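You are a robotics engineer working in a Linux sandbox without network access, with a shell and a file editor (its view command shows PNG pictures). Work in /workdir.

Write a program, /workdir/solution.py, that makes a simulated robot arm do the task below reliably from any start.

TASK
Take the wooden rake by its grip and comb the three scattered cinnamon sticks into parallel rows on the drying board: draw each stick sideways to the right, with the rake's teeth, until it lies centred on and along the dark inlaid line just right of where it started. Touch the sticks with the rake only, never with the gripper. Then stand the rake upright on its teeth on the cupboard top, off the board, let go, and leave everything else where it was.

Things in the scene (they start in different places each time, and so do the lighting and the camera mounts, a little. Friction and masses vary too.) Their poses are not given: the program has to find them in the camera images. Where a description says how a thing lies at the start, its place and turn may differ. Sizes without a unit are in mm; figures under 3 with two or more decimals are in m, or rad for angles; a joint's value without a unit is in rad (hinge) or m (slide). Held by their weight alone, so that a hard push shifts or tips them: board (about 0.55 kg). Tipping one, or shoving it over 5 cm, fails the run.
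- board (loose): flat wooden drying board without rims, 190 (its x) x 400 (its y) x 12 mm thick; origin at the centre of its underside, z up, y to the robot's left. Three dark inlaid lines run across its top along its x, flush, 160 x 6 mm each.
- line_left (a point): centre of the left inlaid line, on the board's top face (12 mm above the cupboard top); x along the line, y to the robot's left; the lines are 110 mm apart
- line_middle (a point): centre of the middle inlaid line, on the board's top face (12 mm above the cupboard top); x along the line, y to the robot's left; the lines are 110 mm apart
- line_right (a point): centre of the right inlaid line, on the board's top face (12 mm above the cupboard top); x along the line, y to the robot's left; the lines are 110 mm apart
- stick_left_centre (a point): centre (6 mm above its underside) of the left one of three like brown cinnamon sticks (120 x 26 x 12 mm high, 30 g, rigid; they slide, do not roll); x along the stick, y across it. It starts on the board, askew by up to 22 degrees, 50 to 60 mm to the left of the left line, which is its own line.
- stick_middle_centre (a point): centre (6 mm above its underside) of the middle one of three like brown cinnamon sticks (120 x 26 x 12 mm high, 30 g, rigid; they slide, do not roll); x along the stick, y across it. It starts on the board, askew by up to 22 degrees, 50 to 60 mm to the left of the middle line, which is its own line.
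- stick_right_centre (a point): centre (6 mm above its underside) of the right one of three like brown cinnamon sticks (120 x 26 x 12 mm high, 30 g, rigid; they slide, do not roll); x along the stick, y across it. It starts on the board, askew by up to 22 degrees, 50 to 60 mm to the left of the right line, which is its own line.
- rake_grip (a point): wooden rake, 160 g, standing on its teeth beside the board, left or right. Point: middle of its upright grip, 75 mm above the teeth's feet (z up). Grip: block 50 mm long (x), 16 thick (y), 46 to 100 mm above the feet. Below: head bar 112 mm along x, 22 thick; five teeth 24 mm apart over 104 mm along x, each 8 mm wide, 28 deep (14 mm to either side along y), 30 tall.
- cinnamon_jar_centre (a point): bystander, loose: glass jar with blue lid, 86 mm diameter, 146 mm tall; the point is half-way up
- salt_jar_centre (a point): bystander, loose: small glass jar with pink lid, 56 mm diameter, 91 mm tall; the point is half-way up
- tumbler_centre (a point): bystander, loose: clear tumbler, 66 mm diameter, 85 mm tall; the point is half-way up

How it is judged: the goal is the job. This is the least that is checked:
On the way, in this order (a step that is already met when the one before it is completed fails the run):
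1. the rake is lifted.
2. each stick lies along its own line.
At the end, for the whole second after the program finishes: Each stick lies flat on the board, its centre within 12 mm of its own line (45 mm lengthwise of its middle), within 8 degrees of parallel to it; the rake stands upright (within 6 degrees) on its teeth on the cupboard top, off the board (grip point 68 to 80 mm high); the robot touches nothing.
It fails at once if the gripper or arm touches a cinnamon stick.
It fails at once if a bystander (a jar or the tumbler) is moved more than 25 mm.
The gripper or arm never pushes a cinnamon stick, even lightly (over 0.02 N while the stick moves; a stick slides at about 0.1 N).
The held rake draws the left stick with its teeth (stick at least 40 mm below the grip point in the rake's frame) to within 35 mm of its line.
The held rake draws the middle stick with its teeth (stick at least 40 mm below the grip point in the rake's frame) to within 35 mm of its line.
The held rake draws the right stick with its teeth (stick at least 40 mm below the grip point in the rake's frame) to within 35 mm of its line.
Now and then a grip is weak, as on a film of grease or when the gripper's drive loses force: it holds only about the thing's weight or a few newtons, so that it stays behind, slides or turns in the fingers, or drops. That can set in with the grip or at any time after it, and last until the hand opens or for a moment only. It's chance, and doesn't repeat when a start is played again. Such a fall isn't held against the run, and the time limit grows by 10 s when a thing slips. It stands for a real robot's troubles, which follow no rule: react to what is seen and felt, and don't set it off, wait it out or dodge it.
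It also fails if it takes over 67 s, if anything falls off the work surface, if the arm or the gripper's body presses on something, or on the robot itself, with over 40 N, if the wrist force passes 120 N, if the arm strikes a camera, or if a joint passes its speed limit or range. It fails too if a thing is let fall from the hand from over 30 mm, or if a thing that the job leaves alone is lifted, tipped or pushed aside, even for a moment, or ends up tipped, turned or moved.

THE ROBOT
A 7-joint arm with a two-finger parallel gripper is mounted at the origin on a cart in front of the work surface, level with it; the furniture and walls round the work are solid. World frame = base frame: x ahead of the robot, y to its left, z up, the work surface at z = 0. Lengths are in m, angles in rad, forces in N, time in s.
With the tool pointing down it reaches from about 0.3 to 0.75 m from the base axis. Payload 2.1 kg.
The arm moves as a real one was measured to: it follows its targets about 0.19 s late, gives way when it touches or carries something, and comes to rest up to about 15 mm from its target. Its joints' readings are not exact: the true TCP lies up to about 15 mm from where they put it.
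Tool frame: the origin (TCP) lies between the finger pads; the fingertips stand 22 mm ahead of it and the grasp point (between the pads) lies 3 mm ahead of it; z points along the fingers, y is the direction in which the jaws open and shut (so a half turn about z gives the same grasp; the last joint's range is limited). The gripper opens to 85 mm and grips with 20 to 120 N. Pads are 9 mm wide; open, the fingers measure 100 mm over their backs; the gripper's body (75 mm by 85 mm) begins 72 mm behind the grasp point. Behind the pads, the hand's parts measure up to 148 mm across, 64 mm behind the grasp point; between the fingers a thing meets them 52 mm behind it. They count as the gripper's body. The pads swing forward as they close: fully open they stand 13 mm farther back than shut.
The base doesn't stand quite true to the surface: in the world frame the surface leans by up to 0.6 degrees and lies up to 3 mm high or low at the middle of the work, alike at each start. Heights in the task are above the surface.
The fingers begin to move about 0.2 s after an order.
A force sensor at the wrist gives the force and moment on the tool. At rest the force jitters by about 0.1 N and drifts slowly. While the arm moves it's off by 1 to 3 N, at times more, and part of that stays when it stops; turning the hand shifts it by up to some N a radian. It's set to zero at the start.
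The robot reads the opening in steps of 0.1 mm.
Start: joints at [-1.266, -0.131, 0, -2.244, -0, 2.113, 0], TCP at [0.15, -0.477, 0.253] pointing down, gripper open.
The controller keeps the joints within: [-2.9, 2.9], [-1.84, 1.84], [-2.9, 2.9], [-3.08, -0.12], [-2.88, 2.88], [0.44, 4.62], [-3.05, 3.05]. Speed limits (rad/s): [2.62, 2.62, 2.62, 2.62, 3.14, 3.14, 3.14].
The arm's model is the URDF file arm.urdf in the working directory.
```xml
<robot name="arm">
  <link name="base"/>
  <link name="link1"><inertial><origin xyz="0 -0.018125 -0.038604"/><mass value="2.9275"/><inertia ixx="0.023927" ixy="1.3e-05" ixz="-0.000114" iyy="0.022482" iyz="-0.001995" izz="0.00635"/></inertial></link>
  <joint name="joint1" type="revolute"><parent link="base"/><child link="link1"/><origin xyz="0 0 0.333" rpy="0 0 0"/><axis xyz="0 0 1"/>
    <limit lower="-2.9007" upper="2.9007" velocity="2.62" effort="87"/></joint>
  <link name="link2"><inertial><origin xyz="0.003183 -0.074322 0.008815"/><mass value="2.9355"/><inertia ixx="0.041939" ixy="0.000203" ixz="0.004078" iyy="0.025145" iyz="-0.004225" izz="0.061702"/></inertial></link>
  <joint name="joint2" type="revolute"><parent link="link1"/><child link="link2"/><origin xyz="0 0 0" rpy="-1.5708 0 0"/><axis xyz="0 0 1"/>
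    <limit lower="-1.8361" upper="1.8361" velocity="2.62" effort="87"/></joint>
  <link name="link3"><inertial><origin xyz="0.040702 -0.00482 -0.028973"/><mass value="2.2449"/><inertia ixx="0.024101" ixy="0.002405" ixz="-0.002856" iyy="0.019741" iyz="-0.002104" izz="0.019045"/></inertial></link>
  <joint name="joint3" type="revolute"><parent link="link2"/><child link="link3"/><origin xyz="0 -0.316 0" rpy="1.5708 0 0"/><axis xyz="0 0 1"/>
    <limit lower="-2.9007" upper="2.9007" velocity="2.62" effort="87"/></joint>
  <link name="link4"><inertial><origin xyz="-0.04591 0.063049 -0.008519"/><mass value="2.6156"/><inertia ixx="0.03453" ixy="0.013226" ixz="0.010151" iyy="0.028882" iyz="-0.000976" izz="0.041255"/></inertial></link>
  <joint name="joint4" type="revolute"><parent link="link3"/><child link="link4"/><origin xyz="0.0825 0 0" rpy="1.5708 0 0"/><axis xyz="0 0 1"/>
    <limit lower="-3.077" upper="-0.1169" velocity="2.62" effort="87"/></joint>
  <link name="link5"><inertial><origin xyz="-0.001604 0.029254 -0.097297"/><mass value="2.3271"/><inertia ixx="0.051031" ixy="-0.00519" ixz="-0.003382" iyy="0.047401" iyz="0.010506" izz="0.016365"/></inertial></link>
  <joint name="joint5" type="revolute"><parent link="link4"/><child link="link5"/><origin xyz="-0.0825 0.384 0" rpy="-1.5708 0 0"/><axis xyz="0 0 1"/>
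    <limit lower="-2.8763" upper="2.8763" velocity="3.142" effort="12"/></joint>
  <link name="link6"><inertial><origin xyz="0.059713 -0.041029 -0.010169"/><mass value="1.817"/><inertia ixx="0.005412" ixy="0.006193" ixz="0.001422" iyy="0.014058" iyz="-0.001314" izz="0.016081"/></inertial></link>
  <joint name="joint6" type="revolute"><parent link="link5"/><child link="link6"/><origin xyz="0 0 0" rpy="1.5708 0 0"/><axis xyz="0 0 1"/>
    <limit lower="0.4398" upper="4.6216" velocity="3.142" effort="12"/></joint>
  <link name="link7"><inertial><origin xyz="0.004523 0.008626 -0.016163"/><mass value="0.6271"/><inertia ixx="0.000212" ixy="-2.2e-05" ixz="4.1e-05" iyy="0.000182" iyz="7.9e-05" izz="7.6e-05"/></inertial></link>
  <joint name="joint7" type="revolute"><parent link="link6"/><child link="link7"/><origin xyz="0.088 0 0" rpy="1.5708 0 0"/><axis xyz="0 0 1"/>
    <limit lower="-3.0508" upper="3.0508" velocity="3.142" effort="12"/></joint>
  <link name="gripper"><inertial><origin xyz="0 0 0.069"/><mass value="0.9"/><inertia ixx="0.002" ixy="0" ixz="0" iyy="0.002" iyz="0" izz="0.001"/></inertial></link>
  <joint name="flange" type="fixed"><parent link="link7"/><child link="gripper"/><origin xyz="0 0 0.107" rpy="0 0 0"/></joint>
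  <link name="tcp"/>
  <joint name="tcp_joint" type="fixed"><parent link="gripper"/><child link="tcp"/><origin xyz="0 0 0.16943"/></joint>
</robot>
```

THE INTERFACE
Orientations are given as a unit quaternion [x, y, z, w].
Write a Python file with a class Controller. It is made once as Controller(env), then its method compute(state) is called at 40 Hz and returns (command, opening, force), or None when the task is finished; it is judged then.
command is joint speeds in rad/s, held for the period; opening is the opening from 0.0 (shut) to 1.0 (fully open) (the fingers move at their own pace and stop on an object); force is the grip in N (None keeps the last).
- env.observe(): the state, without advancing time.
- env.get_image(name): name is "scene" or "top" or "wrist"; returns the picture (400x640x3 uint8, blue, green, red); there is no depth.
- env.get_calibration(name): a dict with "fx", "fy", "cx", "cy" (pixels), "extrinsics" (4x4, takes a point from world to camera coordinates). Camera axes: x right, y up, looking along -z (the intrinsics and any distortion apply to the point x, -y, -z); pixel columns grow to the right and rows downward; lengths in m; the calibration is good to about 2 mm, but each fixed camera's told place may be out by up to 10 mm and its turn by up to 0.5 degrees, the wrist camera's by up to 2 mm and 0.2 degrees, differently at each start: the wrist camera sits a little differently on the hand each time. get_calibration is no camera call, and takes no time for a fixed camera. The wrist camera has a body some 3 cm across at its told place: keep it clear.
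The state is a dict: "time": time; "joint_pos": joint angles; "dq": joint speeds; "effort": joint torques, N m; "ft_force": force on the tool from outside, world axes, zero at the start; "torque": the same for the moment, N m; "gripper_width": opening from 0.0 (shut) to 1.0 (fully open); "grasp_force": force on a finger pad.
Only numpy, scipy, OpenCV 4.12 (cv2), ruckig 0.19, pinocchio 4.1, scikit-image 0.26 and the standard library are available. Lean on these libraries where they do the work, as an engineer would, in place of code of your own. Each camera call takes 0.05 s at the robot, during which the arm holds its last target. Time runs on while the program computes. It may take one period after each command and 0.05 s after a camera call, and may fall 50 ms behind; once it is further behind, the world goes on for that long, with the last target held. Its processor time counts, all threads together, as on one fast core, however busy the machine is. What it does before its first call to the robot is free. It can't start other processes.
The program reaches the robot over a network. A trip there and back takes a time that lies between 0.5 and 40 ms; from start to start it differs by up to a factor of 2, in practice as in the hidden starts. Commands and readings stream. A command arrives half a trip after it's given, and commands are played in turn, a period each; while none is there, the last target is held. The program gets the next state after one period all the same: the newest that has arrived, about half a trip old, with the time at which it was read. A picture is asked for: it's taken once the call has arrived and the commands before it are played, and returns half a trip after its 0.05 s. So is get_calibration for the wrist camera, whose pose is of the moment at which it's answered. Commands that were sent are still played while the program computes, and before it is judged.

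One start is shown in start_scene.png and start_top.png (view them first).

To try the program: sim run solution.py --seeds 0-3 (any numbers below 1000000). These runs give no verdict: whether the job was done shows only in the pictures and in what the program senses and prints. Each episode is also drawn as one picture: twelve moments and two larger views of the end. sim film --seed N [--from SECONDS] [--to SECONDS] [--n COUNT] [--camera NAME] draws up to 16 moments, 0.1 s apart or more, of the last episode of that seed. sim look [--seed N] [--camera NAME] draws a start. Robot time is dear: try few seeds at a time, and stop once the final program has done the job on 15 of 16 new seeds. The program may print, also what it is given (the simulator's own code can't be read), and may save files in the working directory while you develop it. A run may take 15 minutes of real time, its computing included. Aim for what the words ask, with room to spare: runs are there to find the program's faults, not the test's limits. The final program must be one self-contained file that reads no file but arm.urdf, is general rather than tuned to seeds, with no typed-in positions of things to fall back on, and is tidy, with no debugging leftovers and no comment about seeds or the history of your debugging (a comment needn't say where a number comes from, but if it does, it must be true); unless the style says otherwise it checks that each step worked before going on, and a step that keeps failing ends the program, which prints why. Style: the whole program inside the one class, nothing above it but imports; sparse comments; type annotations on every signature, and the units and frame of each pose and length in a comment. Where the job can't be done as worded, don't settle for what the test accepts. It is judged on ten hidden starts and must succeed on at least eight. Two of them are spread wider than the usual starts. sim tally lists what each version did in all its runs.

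View /workdir/start_scene.png

View /workdir/start_top.png

```bash
cd /workdir; ls -la; sim --help; sim run --help; sim look --help; sim film --help; nproc; python -V
```

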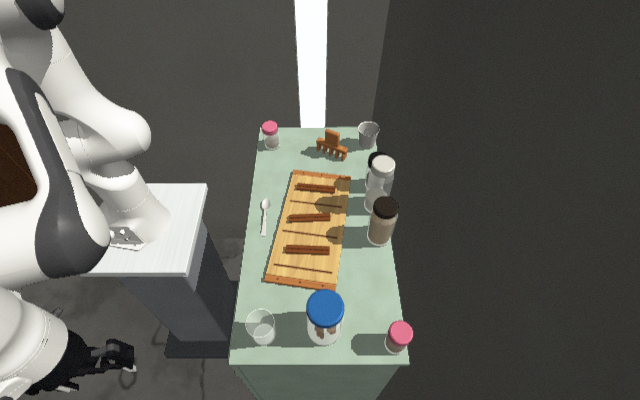

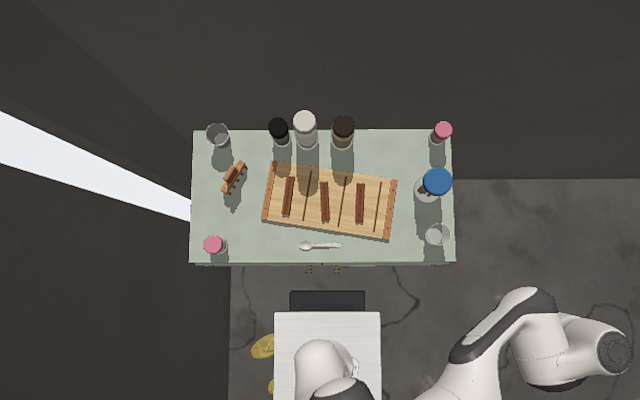

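```text
total 692
drwxr-xr-x  3 agent agent   4096 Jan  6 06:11 .
drwxr-xr-x 23 root  root    4096 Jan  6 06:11 ..
-rw-r--r--  1 agent agent   3549 Jan  1  1970 arm.urdf
drwxr-xr-x  2 agent agent   4096 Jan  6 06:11 pics
-rw-r--r--  1 agent agent 386101 Jan  1  1970 start_scene.png
-rw-r--r--  1 agent agent 301828 Jan  1  1970 start_top.png
usage: sim [-h] {run,look,film,tally} ...

positional arguments:
  {run,look,film,tally}

options:
  -h, --help            show this help message and exit
usage: sim run [-h] [--seeds SEEDS] [--film] program

positional arguments:
  program

options:
  -h, --help     show this help message and exit
  --seeds SEEDS
  --film
usage: sim look [-h] [--seed SEED] [--camera CAMERA]

options:
  -h, --help       show this help message and exit
  --seed SEED
  --camera CAMERA
usage: sim film [-h] [--seed SEED] [--from START] [--to STOP] [--n N]
                [--camera CAMERA]

options:
  -h, --help       show this help message and exit
  --seed SEED
  --from START
  --to STOP
  --n N
  --camera CAMERA
4
Python 3.13.15
```

```bash
cd /workdir; for s in 0 1 2 3 4 5 6 7; do sim look --seed $s --camera top; done; sim look --seed 0 --camera wrist; sim look --seed 0; ls pics; sim tally
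```

```text
picture: /workdir/pics/look_1.png
picture: /workdir/pics/look_2.png
picture: /workdir/pics/look_3.png
picture: /workdir/pics/look_4.png
picture: /workdir/pics/look_5.png
picture: /workdir/pics/look_6.png
picture: /workdir/pics/look_7.png
picture: /workdir/pics/look_8.png
picture: /workdir/pics/look_9.png
picture: /workdir/pics/look_10.png
look_1.png
look_10.png
look_2.png
look_3.png
look_4.png
look_5.png
look_6.png
look_7.png
look_8.png
look_9.png
no runs yet
```

```bash
cd /workdir; python -c "
import cv2,numpy as np
ims=[cv2.imread(f'pics/look_{i}.png') for i in range(1,9)]
print(ims[0].shape)
c=[cv2.resize(i[90:290,160:480],None,fx=2.5,fy=2.5,interpolation=cv2.INTER_CUBIC) for i in ims]
cv2.imwrite('m.png',np.vstack([np.hstack(c[i:i+2]) for i in range(0,8,2)]))
"
```

View /workdir/m.png

View /workdir/pics/look_9.png

```text
(400, 640, 3)
```

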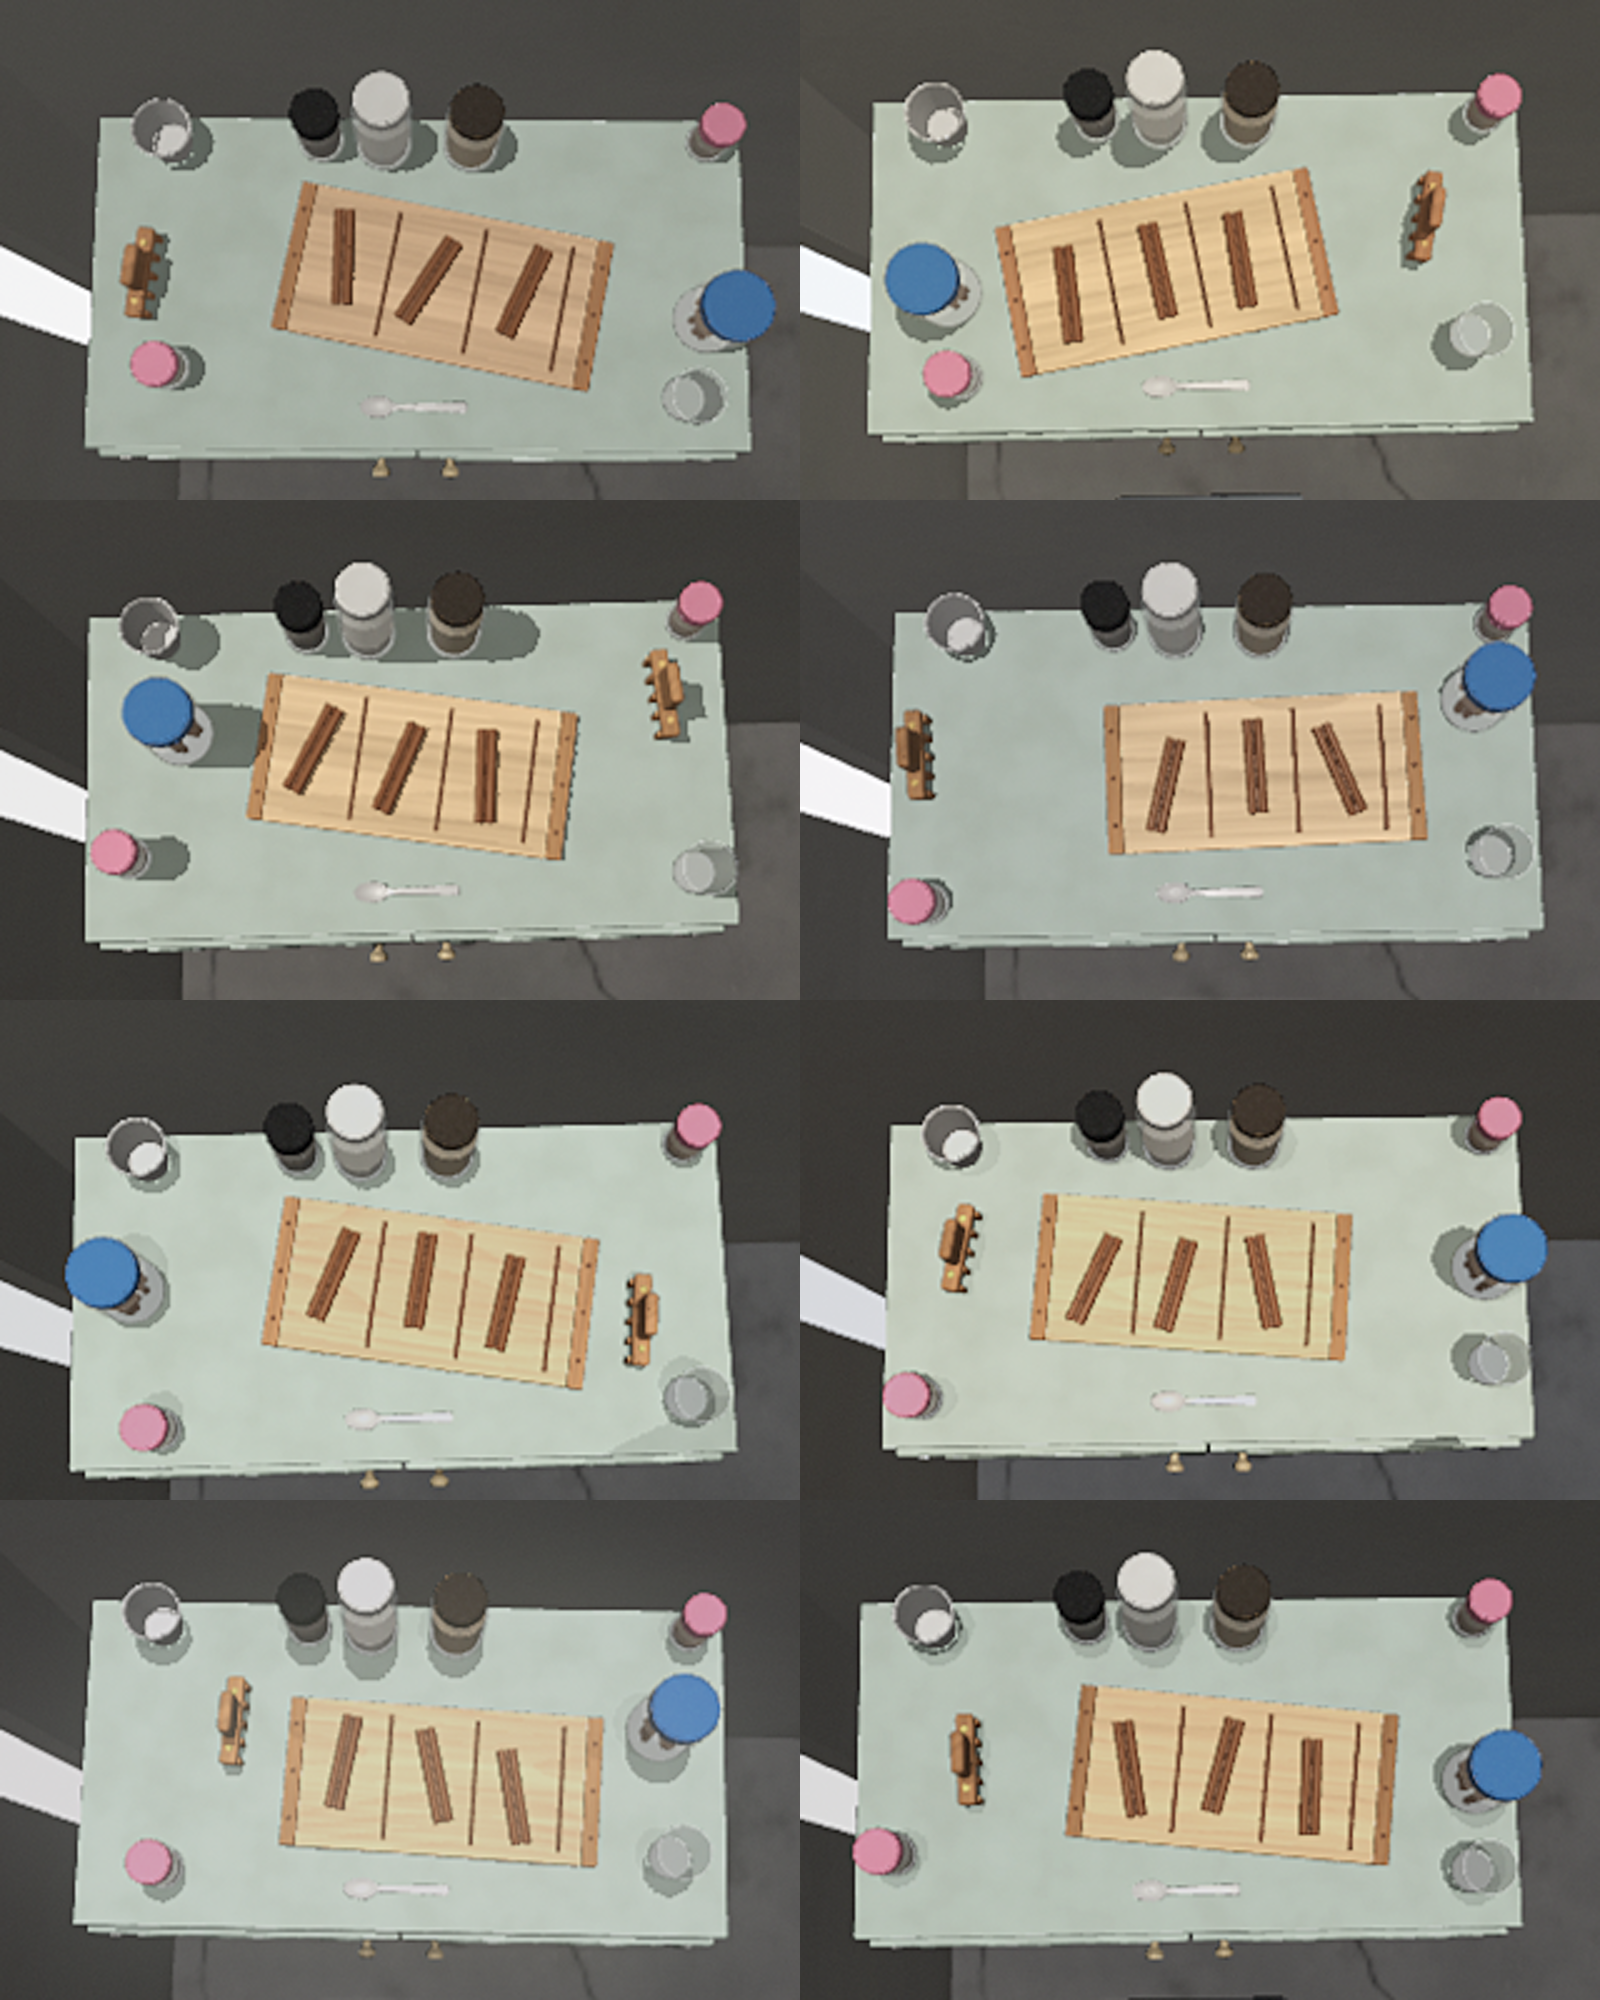

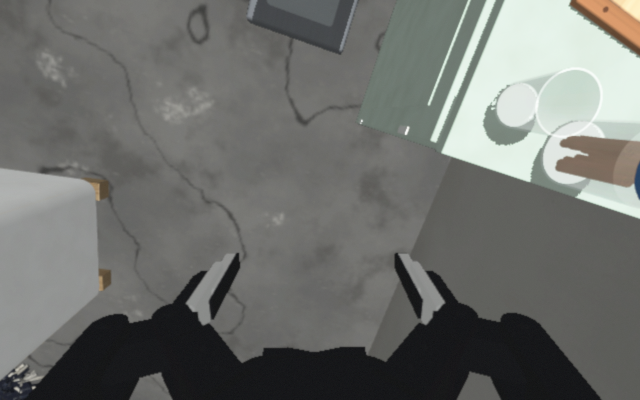

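```bash
cd /workdir; mkdir -p d; cat > probe0.py <<'E'
import numpy as np, pinocchio as pin, pickle, os, glob
np.set_printoptions(precision=4,suppress=True)
class Controller:
    def __init__(s,env):
        s.env=env; s.m=pin.buildModelFromUrdf('arm.urdf'); s.d=s.m.createData(); s.f=s.m.getFrameId('tcp')
        st=env.observe(); print(st)
        T=s.fk(st['joint_pos']); print(T)
        for n in ['scene','top','wrist']:
            c=env.get_calibration(n); print(n,c); print(np.linalg.inv(c['extrinsics']))
        print(np.linalg.inv(T)@np.linalg.inv(c['extrinsics']))
    def fk(s,q):
        pin.framesForwardKinematics(s.m,s.d,np.array(q)); return s.d.oMf[s.f].homogeneous.copy()
    def compute(s,st): return None
E
sim run probe0.py --seeds 0
```

```text
seed 0: ran (1.34 s)
  peaks (forces smoothed over 0.04 s; joint_speed as a share of its limit): {'wrist_N': 0.03, 'joint_speed': 0.0}
  printed:
    {'time': 0.0, 'joint_pos': array([-1.266 , -0.132 ,  0.0004, -2.2429, -0.    ,  2.1127,  0.    ]), 'dq': array([-0.0015, -0.0005, -0.0013, -0.0001,  0.0006,  0.0023,  0.0005]), 'effort': array([  0.018 , -26.0569,  -0.0827,  22.9249,   0.6916,   2.3139,
            -0.0058]), 'ft_force': array([0., 0., 0.]), 'torque': array([-0.0017, -0.0011, -0.0026]), 'grasp_force': 0.0, 'gripper_width': 0.999718969555035}
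    [[ 0.3005 -0.9538  0.0005  0.1504]
     [-0.9538 -0.3005 -0.0018 -0.4773]
     [ 0.0018  0.     -1.      0.2541]
     [ 0.      0.      0.      1.    ]]
    scene {'fx': 361.3199615023421, 'fy': 361.3199615023421, 'cx': 311.5700809113544, 'cy': 202.10368668423285, 'extrinsics': array([[ 0.9996,  0.0088, -0.0252, -0.4649],
           [ 0.0083,  0.7944,  0.6073, -0.0513],
           [ 0.0254, -0.6073,  0.7941, -1.0904],
           [ 0.    ,  0.    ,  0.    ,  1.    ]])}
    [[ 0.9996  0.0083  0.0254  0.4929]
     [ 0.0088  0.7944 -0.6073 -0.6174]
     [-0.0252  0.6073  0.7941  0.8852]
     [ 0.      0.      0.      1.    ]]
    top {'fx': 442.29937186981556, 'fy': 442.29937186981556, 'cx': 322.80474535327625, 'cy': 203.86723161911146, 'extrinsics': array([[-0.0002, -1.    , -0.0009,  0.0281],
           [ 0.9897, -0.0003,  0.143 , -0.504 ],
           [-0.143 , -0.0008,  0.9897, -1.317 ],
           [ 0.    ,  0.    ,  0.    ,  1.    ]])}
    [[-0.0002  0.9897 -0.143   0.3105]
     [-1.     -0.0003 -0.0008  0.0269]
     [-0.0009  0.143   0.9897  1.3755]
     [ 0.      0.      0.      1.    ]]
    wrist {'fx': 314.88339221526655, 'fy': 314.88339221526655, 'cx': 320.8736410320027, 'cy': 199.17143491906376, 'extrinsics': array([[ 0.9536,  0.301 ,  0.0002, -0.0019],
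           [-0.2889,  0.9155, -0.28  ,  0.5178],
           [-0.0845,  0.267 ,  0.96  , -0.2706],
           [ 0.    ,  0.    ,  0.    ,  1.    ]])}
    [[ 0.9536 -0.2889 -0.0845  0.1286]
     [ 0.301   0.9155  0.267  -0.4012]
     [ 0.0002 -0.28    0.96    0.4047]
     [ 0.      0.      0.      1.    ]]
    [[-0.0006 -0.9605 -0.2783 -0.0789]
     [-1.      0.0005  0.0004 -0.0021]
     [-0.0002  0.2783 -0.9605 -0.1507]
     [ 0.      0.      0.      1.    ]]
1 run
```

```bash
cd /workdir; cat > probe1.py <<'E'
import numpy as np, pinocchio as pin, pickle, glob, ruckig, time
np.set_printoptions(precision=4,suppress=True)
class Controller:
    def __init__(s,env):
        s.env=env; s.m=pin.buildModelFromUrdf('arm.urdf'); s.d=s.m.createData(); s.f=s.m.getFrameId('tcp')
        s.st=env.observe(); s.q=np.array(s.st['joint_pos']); T=s.fk(s.q)
        s.p=np.r_[T[:3,3],np.arctan2(T[1,0],T[0,0])]; s.log=[]; s.shots=[]; s.g=s.run(); s.open=1.0
    def fk(s,q):
        pin.framesForwardKinematics(s.m,s.d,np.array(q)); return s.d.oMf[s.f].homogeneous.copy()
    def ik(s,p):
        c,n=np.cos(p[3]),np.sin(p[3]); R=np.array([[c,n,0],[n,-c,0],[0,0,-1]]); q=s.q.copy()
        for i in range(3):
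            T=s.fk(q); e=np.r_[p[:3]-T[:3,3],pin.log3(R@T[:3,:3].T)]
            J=pin.computeFrameJacobian(s.m,s.d,q,s.f,pin.LOCAL_WORLD_ALIGNED)
            k=[0,1,3,4,5,6]; q[k]+=np.linalg.solve(J[:,k],e)
        return q
    def step(s):
        q=s.ik(s.p); v=(q-s.q)*40; s.q=q
        s.log.append((dict(s.st),s.q.copy(),s.p.copy()))
        yield v,s.open,60
    def move(s,p,v=.3):
        o=ruckig.Ruckig(4,.025); i=ruckig.InputParameter(4); out=ruckig.OutputParameter(4)
        i.current_position=list(s.p); i.target_position=list(p); i.max_velocity=[v]*3+[1.2]; i.max_acceleration=[.8]*3+[3]; i.max_jerk=[5]*3+[20]; i.synchronization=ruckig.Synchronization.Phase
        while True:
            r=o.update(i,out); s.p=np.array(out.new_position); out.pass_to_input(i)
            yield from s.step()
            if r!=ruckig.Result.Working: break
    def wait(s,t):
        for i in range(int(t*40)): yield from s.step()
    def shot(s,n):
        im=s.env.get_image(n); c=s.env.get_calibration(n); st=s.env.observe(); T=s.fk(st['joint_pos'])
        s.shots.append((n,im,c,T,st))
        if n=='wrist':
            X=np.linalg.inv(T)@np.linalg.inv(c['extrinsics']); print(st['time'],s.p,T[:3,3]-s.p[:3],T[:3,2],X[:3,3],X[:3,2])
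    def run(s):
        s.shot('top'); s.shot('scene'); s.shot('wrist')
        for p in [(.45,-.33,.25,0),(.45,0,.25,0),(.45,.33,.25,0),(.45,.33,.17,0),(.45,.1,.17,0),(.45,0,.1,0),(.45,-.06,.1,0),(.45,-.06,.095,0),(.45,-.06,.1,0),(.45,-.055,.1,0)]:
            yield from s.move(p); yield from s.wait(1.0); s.shot('wrist'); s.shot('top')
        s.open=0.19; yield from s.wait(1.2); s.shot('wrist'); s.shot('scene')
        pickle.dump((s.log,s.shots),open(f'd/p{len(glob.glob("d/p*"))}.pkl','wb'))
    def compute(s,st):
        s.st=st; return next(s.g,None)
E
sim run probe1.py --seeds 0; ls d
```

```text
seed 0: ran (24.98 s)
  peaks (forces smoothed over 0.04 s; joint_speed as a share of its limit): {'wrist_N': 1.52, 'joint_speed': 0.26}
  printed:
    0.2917 [ 0.1504 -0.4773  0.2541 -1.2656] [ 0. -0.  0.] [ 0.0005 -0.0018 -1.    ] [-0.0789 -0.0021 -0.1507] [-0.2782  0.0004 -0.9605]
    3.05 [ 0.45 -0.33  0.25  0.  ] [ 0.0027  0.0012 -0.001 ] [ 0.0125 -0.0086 -0.9999] [-0.0789 -0.0021 -0.1507] [-0.2782  0.0004 -0.9605]
    5.925 [0.45 0.   0.25 0.  ] [ 0.0059 -0.0007 -0.0006] [-0.0139 -0.0019 -0.9999] [-0.0789 -0.0021 -0.1507] [-0.2782  0.0004 -0.9605]
    8.8083 [0.45 0.33 0.25 0.  ] [ 0.0025 -0.0002 -0.0015] [ 0.0128  0.0096 -0.9999] [-0.0789 -0.0021 -0.1507] [-0.2782  0.0004 -0.9605]
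    10.85 [ 0.45  0.33  0.17 -0.  ] [ 0.0007 -0.0014 -0.0022] [-0.0142 -0.0092 -0.9999] [-0.0789 -0.0021 -0.1507] [-0.2782  0.0004 -0.9605]
    13.4 [0.45 0.1  0.17 0.  ] [ 0.0042  0.0004 -0.0013] [-0.0201 -0.0036 -0.9998] [-0.0789 -0.0021 -0.1507] [-0.2782  0.0004 -0.9605]
    15.525 [ 0.45 -0.    0.1   0.  ] [-0.0004 -0.0007 -0.0003] [-0.0148  0.     -0.9999] [-0.0789 -0.0021 -0.1507] [-0.2782  0.0004 -0.9605]
    17.5 [ 0.45 -0.06  0.1   0.  ] [-0.0027 -0.0001  0.0007] [-0.0109  0.0015 -0.9999] [-0.0789 -0.0021 -0.1507] [-0.2782  0.0004 -0.9605]
    19.0583 [ 0.45  -0.06   0.095 -0.   ] [-0.0024 -0.0002  0.0022] [-0.0113  0.0015 -0.9999] [-0.0789 -0.0021 -0.1507] [-0.2782  0.0004 -0.9605]
    20.6 [ 0.45 -0.06  0.1  -0.  ] [-0.0009 -0.0004 -0.0018] [-0.0085  0.0011 -1.    ] [-0.0789 -0.0021 -0.1508] [-0.2783  0.0004 -0.9605]
    22.15 [ 0.45  -0.055  0.1   -0.   ] [-0.0004 -0.0019 -0.0018] [-0.0085  0.0011 -1.    ] [-0.0789 -0.0021 -0.1507] [-0.2782  0.0004 -0.9605]
    23.575 [ 0.45  -0.055  0.1   -0.   ] [-0.0004 -0.0019 -0.0018] [-0.0085  0.0011 -1.    ] [-0.0789 -0.0021 -0.1507] [-0.2782  0.0004 -0.9605]
seed 0 drawn, picture: /workdir/pics/film_2_0.png
1 run
p0.pkl
```

```bash
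cd /workdir; python -c "
import cv2,numpy as np,pickle
log,sh=pickle.load(open('d/p0.pkl','rb'))
w=[s[1] for s in sh if s[0]=='wrist']
w=[w[i] for i in (1,2,3,4,5,6,7,11)]
cv2.imwrite('m.png',np.vstack([np.hstack(w[i:i+2]) for i in range(0,8,2)]))
np.set_printoptions(precision=4,suppress=True,linewidth=200)
for st,q,p in log[::10]: print(round(st['time'],2),p,(st['joint_pos']-q)*1000//1,st['ft_force'].round(1))
"; python -c "import matplotlib"
```

View /workdir/m.png

```text
0.0 [ 0.1504 -0.4773  0.2541 -1.2656] [-1. -2.  0. -2. -1.  2.  0.] [0. 0. 0.]
0.54 [ 0.1652 -0.47    0.2539 -1.2028] [-33.   5.   0.   5.  -1.   1.  29.] [-0.3 -0.1 -0.2]
0.79 [ 0.2214 -0.4424  0.2532 -0.9656] [-128.   14.    1.   18.   -1.   -2.  113.] [-1.9  0.  -0.4]
1.04 [ 0.2924 -0.4075  0.2522 -0.6656] [-165.   -7.    7.   -3.   -1.   -3.  157.] [-1.2  0.1  0.3]
1.29 [ 0.3634 -0.3726  0.2512 -0.3656] [-155.  -61.   14.  -63.   -1.    2.  179.] [-2.5 -0.4 -0.3]
1.54 [ 0.4263 -0.3417  0.2503 -0.1001] [-128. -101.   14. -111.    0.   15.  173.] [-2.8  0.2 -0.2]
1.79 [ 0.4496 -0.3302  0.25   -0.0017] [-50. -63.  14. -73.   0.  22.  95.] [-2.7 -0.1 -0.5]
2.04 [ 0.45 -0.33  0.25  0.  ] [ -6. -14.  14. -23.   0.  22.  34.] [-2.2 -0.7 -0.6]
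2.29 [ 0.45 -0.33  0.25  0.  ] [ -6.  -6.  10. -15.   0.  22.  17.] [-3.4 -0.9 -0.4]
2.54 [ 0.45 -0.33  0.25  0.  ] [ -6.  -6.   9. -14.   0.  22.  15.] [-3.3 -1.1 -0.6]
2.79 [ 0.45 -0.33  0.25  0.  ] [ -6.  -6.   9. -14.   0.  22.  15.] [-3.1 -0.9 -0.5]
3.27 [ 0.45   -0.3272  0.25    0.    ] [-10.  -2.   9.  -8.   0.  21.  11.] [-3.  -1.  -0.5]
3.52 [ 0.45   -0.2882  0.25    0.    ] [-66.  63.   9.  71.  -1.   7. -48.] [-3.6 -1.5 -0.6]
3.77 [ 0.45   -0.2152  0.25    0.    ] [-137.  147.    9.  160.   -1.   -9. -137.] [-2.8 -3.3 -0. ]
4.02 [ 0.45   -0.1402  0.25    0.    ] [-151.  143.   10.  149.   -1.  -15. -158.] [-3.1 -0.4  0.2]
4.27 [ 0.45   -0.0654  0.25    0.    ] [-163.  101.   11.  104.   -1.  -16. -170.] [-2.8 -1.9  0.2]
4.52 [ 0.45   -0.0105  0.25    0.    ] [-130.   55.   12.   57.   -1.  -16. -137.] [-3.  -1.  -0.5]
4.77 [0.45 0.   0.25 0.  ] [-32.  32.  12.  34.  -1. -16. -40.] [-3.6 -0.8 -0.1]
5.02 [0.45 0.   0.25 0.  ] [ -9.  29.  11.  30.  -1. -16. -14.] [-3.2 -1.3 -0.3]
5.27 [0.45 0.   0.25 0.  ] [ -9.  29.   7.  30.  -1. -16. -14.] [-3.  -1.6  0.1]
5.52 [0.45 0.   0.25 0.  ] [ -9.  29.   7.  30.  -1. -16. -14.] [-3.3 -1.5  0. ]
5.77 [0.45 0.   0.25 0.  ] [ -9.  29.   7.  30.  -1. -16. -14.] [-3.1 -1.4 -0.2]
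6.24 [0.45   0.0124 0.25   0.    ] [-36.  28.   7.  30.  -1. -16. -42.] [-3.3 -1.2 -0.1]
6.49 [0.45   0.0698 0.25   0.    ] [-140.   12.    7.   14.   -1.  -16. -144.] [-3.4 -2.8 -0.5]
6.74 [0.45   0.1448 0.25   0.    ] [-173.  -40.    7.  -40.   -1.  -15. -179.] [-3.1 -1.9  0.2]
6.99 [0.45   0.2198 0.25   0.    ] [-153. -102.    9. -102.   -1.   -7. -161.] [-2.9 -1.4  0.2]
7.24 [0.45   0.2919 0.25   0.    ] [-132. -135.    9. -144.   -1.   10. -140.] [-2.7 -1.1 -0.8]
7.49 [0.45   0.3279 0.25   0.    ] [ -67.  -94.    9. -108.    0.   24.  -75.] [-3.3 -0.1  0.9]
7.74 [0.45 0.33 0.25 0.  ] [-12. -22.   9. -32.   0.  25. -20.] [-3.2  0.  -0.2]
7.99 [0.45 0.33 0.25 0.  ] [ -9.  -5.   6. -15.   0.  25. -16.] [-3.1 -1.6 -0.1]
8.24 [0.45 0.33 0.25 0.  ] [ -9.  -5.   5. -14.   0.  25. -16.] [-3.  -1.3  0.1]
8.49 [0.45 0.33 0.25 0.  ] [ -9.  -5.   5. -14.   0.  25. -16.] [-2.9 -1.3 -0.1]
8.97 [0.45   0.33   0.2492 0.    ] [ -9.  -6.   5. -13.   0.  22. -16.] [-3.1 -1.3  0.1]
9.22 [0.45   0.33   0.2209 0.    ] [ -9. -34.   5.  26.   0. -46. -16.] [-3.2 -1.7  0.4]
9.47 [0.45   0.33   0.1779 0.    ] [  -9.  -62.    5.   59.    0. -123.  -16.] [-2.7 -1.8  1.1]
9.72 [ 0.45  0.33  0.17 -0.  ] [ -9. -11.   5.  21.   0. -43. -16.] [-3.5 -1.5 -1.5]
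9.97 [ 0.45  0.33  0.17 -0.  ] [ -9.  13.   5.  15.   0. -21. -16.] [-3.4 -1.5  0.4]
10.22 [ 0.45  0.33  0.17 -0.  ] [ -9.  12.   5.  15.   0. -20. -16.] [-3.2 -1.5  0.3]
10.47 [ 0.45  0.33  0.17 -0.  ] [ -9.  13.   5.  15.   0. -20. -16.] [-3.  -1.4  0.5]
10.72 [ 0.45  0.33  0.17 -0.  ] [ -9.  13.   5.  15.   0. -20. -16.] [-3.1 -1.5  0.4]
11.19 [ 0.45    0.3139  0.17   -0.    ] [ 14.  38.   5.  49.   0. -29.   7.] [-3.3 -1.2  0.3]
11.44 [ 0.45    0.2527  0.17   -0.    ] [ 99. 118.   0. 152.   0. -54. 101.] [-3.2 -0.3 -0.8]
11.69 [ 0.45    0.1778  0.17   -0.    ] [143. 145.  -6. 172.  -1. -53. 149.] [-3.1 -1.6  0.7]
11.94 [ 0.45    0.1163  0.17   -0.    ] [126. 108. -12. 123.  -1. -42. 132.] [-2.  -1.8 -0.2]
12.19 [ 0.45  0.1   0.17 -0.  ] [ 39.  52. -13.  59.  -1. -32.  46.] [-2.9 -2.7 -0. ]
12.44 [0.45 0.1  0.17 0.  ] [  6.  28. -13.  34.  -1. -27.  11.] [-3.3 -1.   0.1]
12.69 [0.45 0.1  0.17 0.  ] [  6.  27.  -9.  32.  -1. -26.  10.] [-2.9 -1.1 -0.1]
12.94 [0.45 0.1  0.17 0.  ] [  6.  27.  -9.  32.  -1. -26.  10.] [-2.8 -1.1 -0. ]
13.19 [0.45 0.1  0.17 0.  ] [  6.  27.  -9.  32.  -1. -26.  10.] [-2.6 -1.  -0. ]
13.67 [0.45   0.0934 0.1654 0.    ] [ 20.  22.  -9.  41.  -1. -40.  25.] [-2.6 -1.  -0. ]
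13.92 [0.45   0.0483 0.1338 0.    ] [ 108.  -22.   -9.   77.   -1. -115.  110.] [-3.4 -0.3  0.4]
14.17 [0.45   0.0053 0.1037 0.    ] [ 110.  -65.   -9.   44.    0. -113.  113.] [-3.1 -0.5  1.1]
14.42 [ 0.45 -0.    0.1   0.  ] [ 18. -13.  -9.  12.   0. -36.  26.] [-2.8 -2.5 -0.8]
14.67 [ 0.45 -0.    0.1   0.  ] [  4.   6.  -8.  12.  -1. -21.  11.] [-2.9 -1.3  0.2]
14.92 [ 0.45 -0.    0.1   0.  ] [  4.   6.  -7.  12.   0. -21.  11.] [-2.9 -1.4 -0.2]
15.17 [ 0.45 -0.    0.1   0.  ] [  4.   6.  -7.  12.   0. -21.  11.] [-3.1 -1.2 -0.1]
15.64 [ 0.45   -0.0001  0.1     0.    ] [  4.   6.  -7.  12.   0. -21.  11.] [-3.  -1.3 -0.1]
15.89 [ 0.45   -0.0195  0.1     0.    ] [ 47.   5.  -7.  11.   0. -20.  54.] [-2.9 -1.2 -0.1]
16.14 [ 0.45   -0.0551  0.1     0.    ] [ 93.  -2.  -7.   1.   0. -18.  96.] [-2.5 -0.2 -0.2]
16.39 [ 0.45 -0.06  0.1   0.  ] [ 21.  -4.  -7.   0.   0. -16.  29.] [-3.5 -2.7  0. ]
16.64 [ 0.45 -0.06  0.1   0.  ] [  4.  -4.  -6.   1.   0. -16.  12.] [-2.8 -0.8 -0. ]
16.89 [ 0.45 -0.06  0.1   0.  ] [  4.  -4.  -6.   1.   0. -16.  12.] [-2.8 -1.1 -0.3]
17.14 [ 0.45 -0.06  0.1   0.  ] [  4.  -4.  -6.   1.   0. -16.  12.] [-2.8 -0.8 -0.1]
17.62 [ 0.45   -0.06    0.0999  0.    ] [  4.  -4.  -6.   1.   0. -17.  12.] [-2.8 -1.  -0.3]
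17.87 [ 0.45  -0.06   0.095  0.   ] [  4. -16.  -6.   3.   0. -30.  12.] [-2.9 -1.1 -0.1]
18.12 [ 0.45  -0.06   0.095 -0.   ] [  4. -10.  -6.   3.   0. -24.  12.] [-2.6 -0.9 -0. ]
18.37 [ 0.45  -0.06   0.095 -0.   ] [  4.  -6.  -6.   3.   0. -22.  12.] [-3.  -1.4 -0. ]
18.62 [ 0.45  -0.06   0.095 -0.   ] [  4.  -6.  -6.   3.   0. -21.  12.] [-3.  -1.4  0.1]
18.87 [ 0.45  -0.06   0.095 -0.   ] [  4.  -6.  -6.   3.   0. -21.  12.] [-2.8 -1.3  0.1]
19.34 [ 0.45   -0.06    0.0993 -0.    ] [ 4.  4. -6.  2.  0. -9. 12.] [-2.9 -1.2 -0. ]
19.59 [ 0.45 -0.06  0.1  -0.  ] [ 4.  6. -6.  3.  0. -7. 12.] [-2.7 -1.  -0.1]
19.84 [ 0.45 -0.06  0.1  -0.  ] [ 4.  6. -6.  4.  0. -7. 12.] [-2.7 -0.9  0.2]
20.09 [ 0.45 -0.06  0.1  -0.  ] [ 4.  6. -6.  4.  0. -7. 12.] [-2.8 -1.   0.2]
20.34 [ 0.45 -0.06  0.1  -0.  ] [ 4.  6. -6.  4.  0. -7. 12.] [-2.7 -1.2  0.3]
20.82 [ 0.45   -0.0578  0.1    -0.    ] [-1.  7. -6.  5.  0. -8.  7.] [-2.7 -1.   0.3]
21.07 [ 0.45  -0.055  0.1   -0.   ] [-7.  7. -4.  6.  0. -8.  1.] [-2.9 -1.3  0.2]
21.32 [ 0.45  -0.055  0.1   -0.   ] [-4.  7. -1.  6.  0. -8.  1.] [-3.1 -0.8 -0.1]
21.57 [ 0.45  -0.055  0.1   -0.   ] [-4.  7. -1.  6.  0. -8.  1.] [-2.9 -0.9  0.2]
21.82 [ 0.45  -0.055  0.1   -0.   ] [-4.  7. -1.  6.  0. -8.  1.] [-3.  -1.   0.3]
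22.29 [ 0.45  -0.055  0.1   -0.   ] [-4.  8. -1.  6.  0. -8.  1.] [-3.  -1.1  0.1]
22.54 [ 0.45  -0.055  0.1   -0.   ] [-4.  7. -1.  6.  0. -8.  1.] [-2.9 -1.2 -0.1]
22.79 [ 0.45  -0.055  0.1   -0.   ] [-4.  8. -1.  6. -1. -8.  1.] [-2.9 -1.   0.1]
23.04 [ 0.45  -0.055  0.1   -0.   ] [-4.  7. -1.  6.  0. -8.  1.] [-2.8 -1.   0.2]
23.29 [ 0.45  -0.055  0.1   -0.   ] [-4.  7. -1.  6.  0. -8.  1.] [-2.9 -0.9  0.2]
Traceback (most recent call last):
  File "<string>", line 1, in <module>
    import matplotlib
ModuleNotFoundError: No module named 'matplotlib'
```

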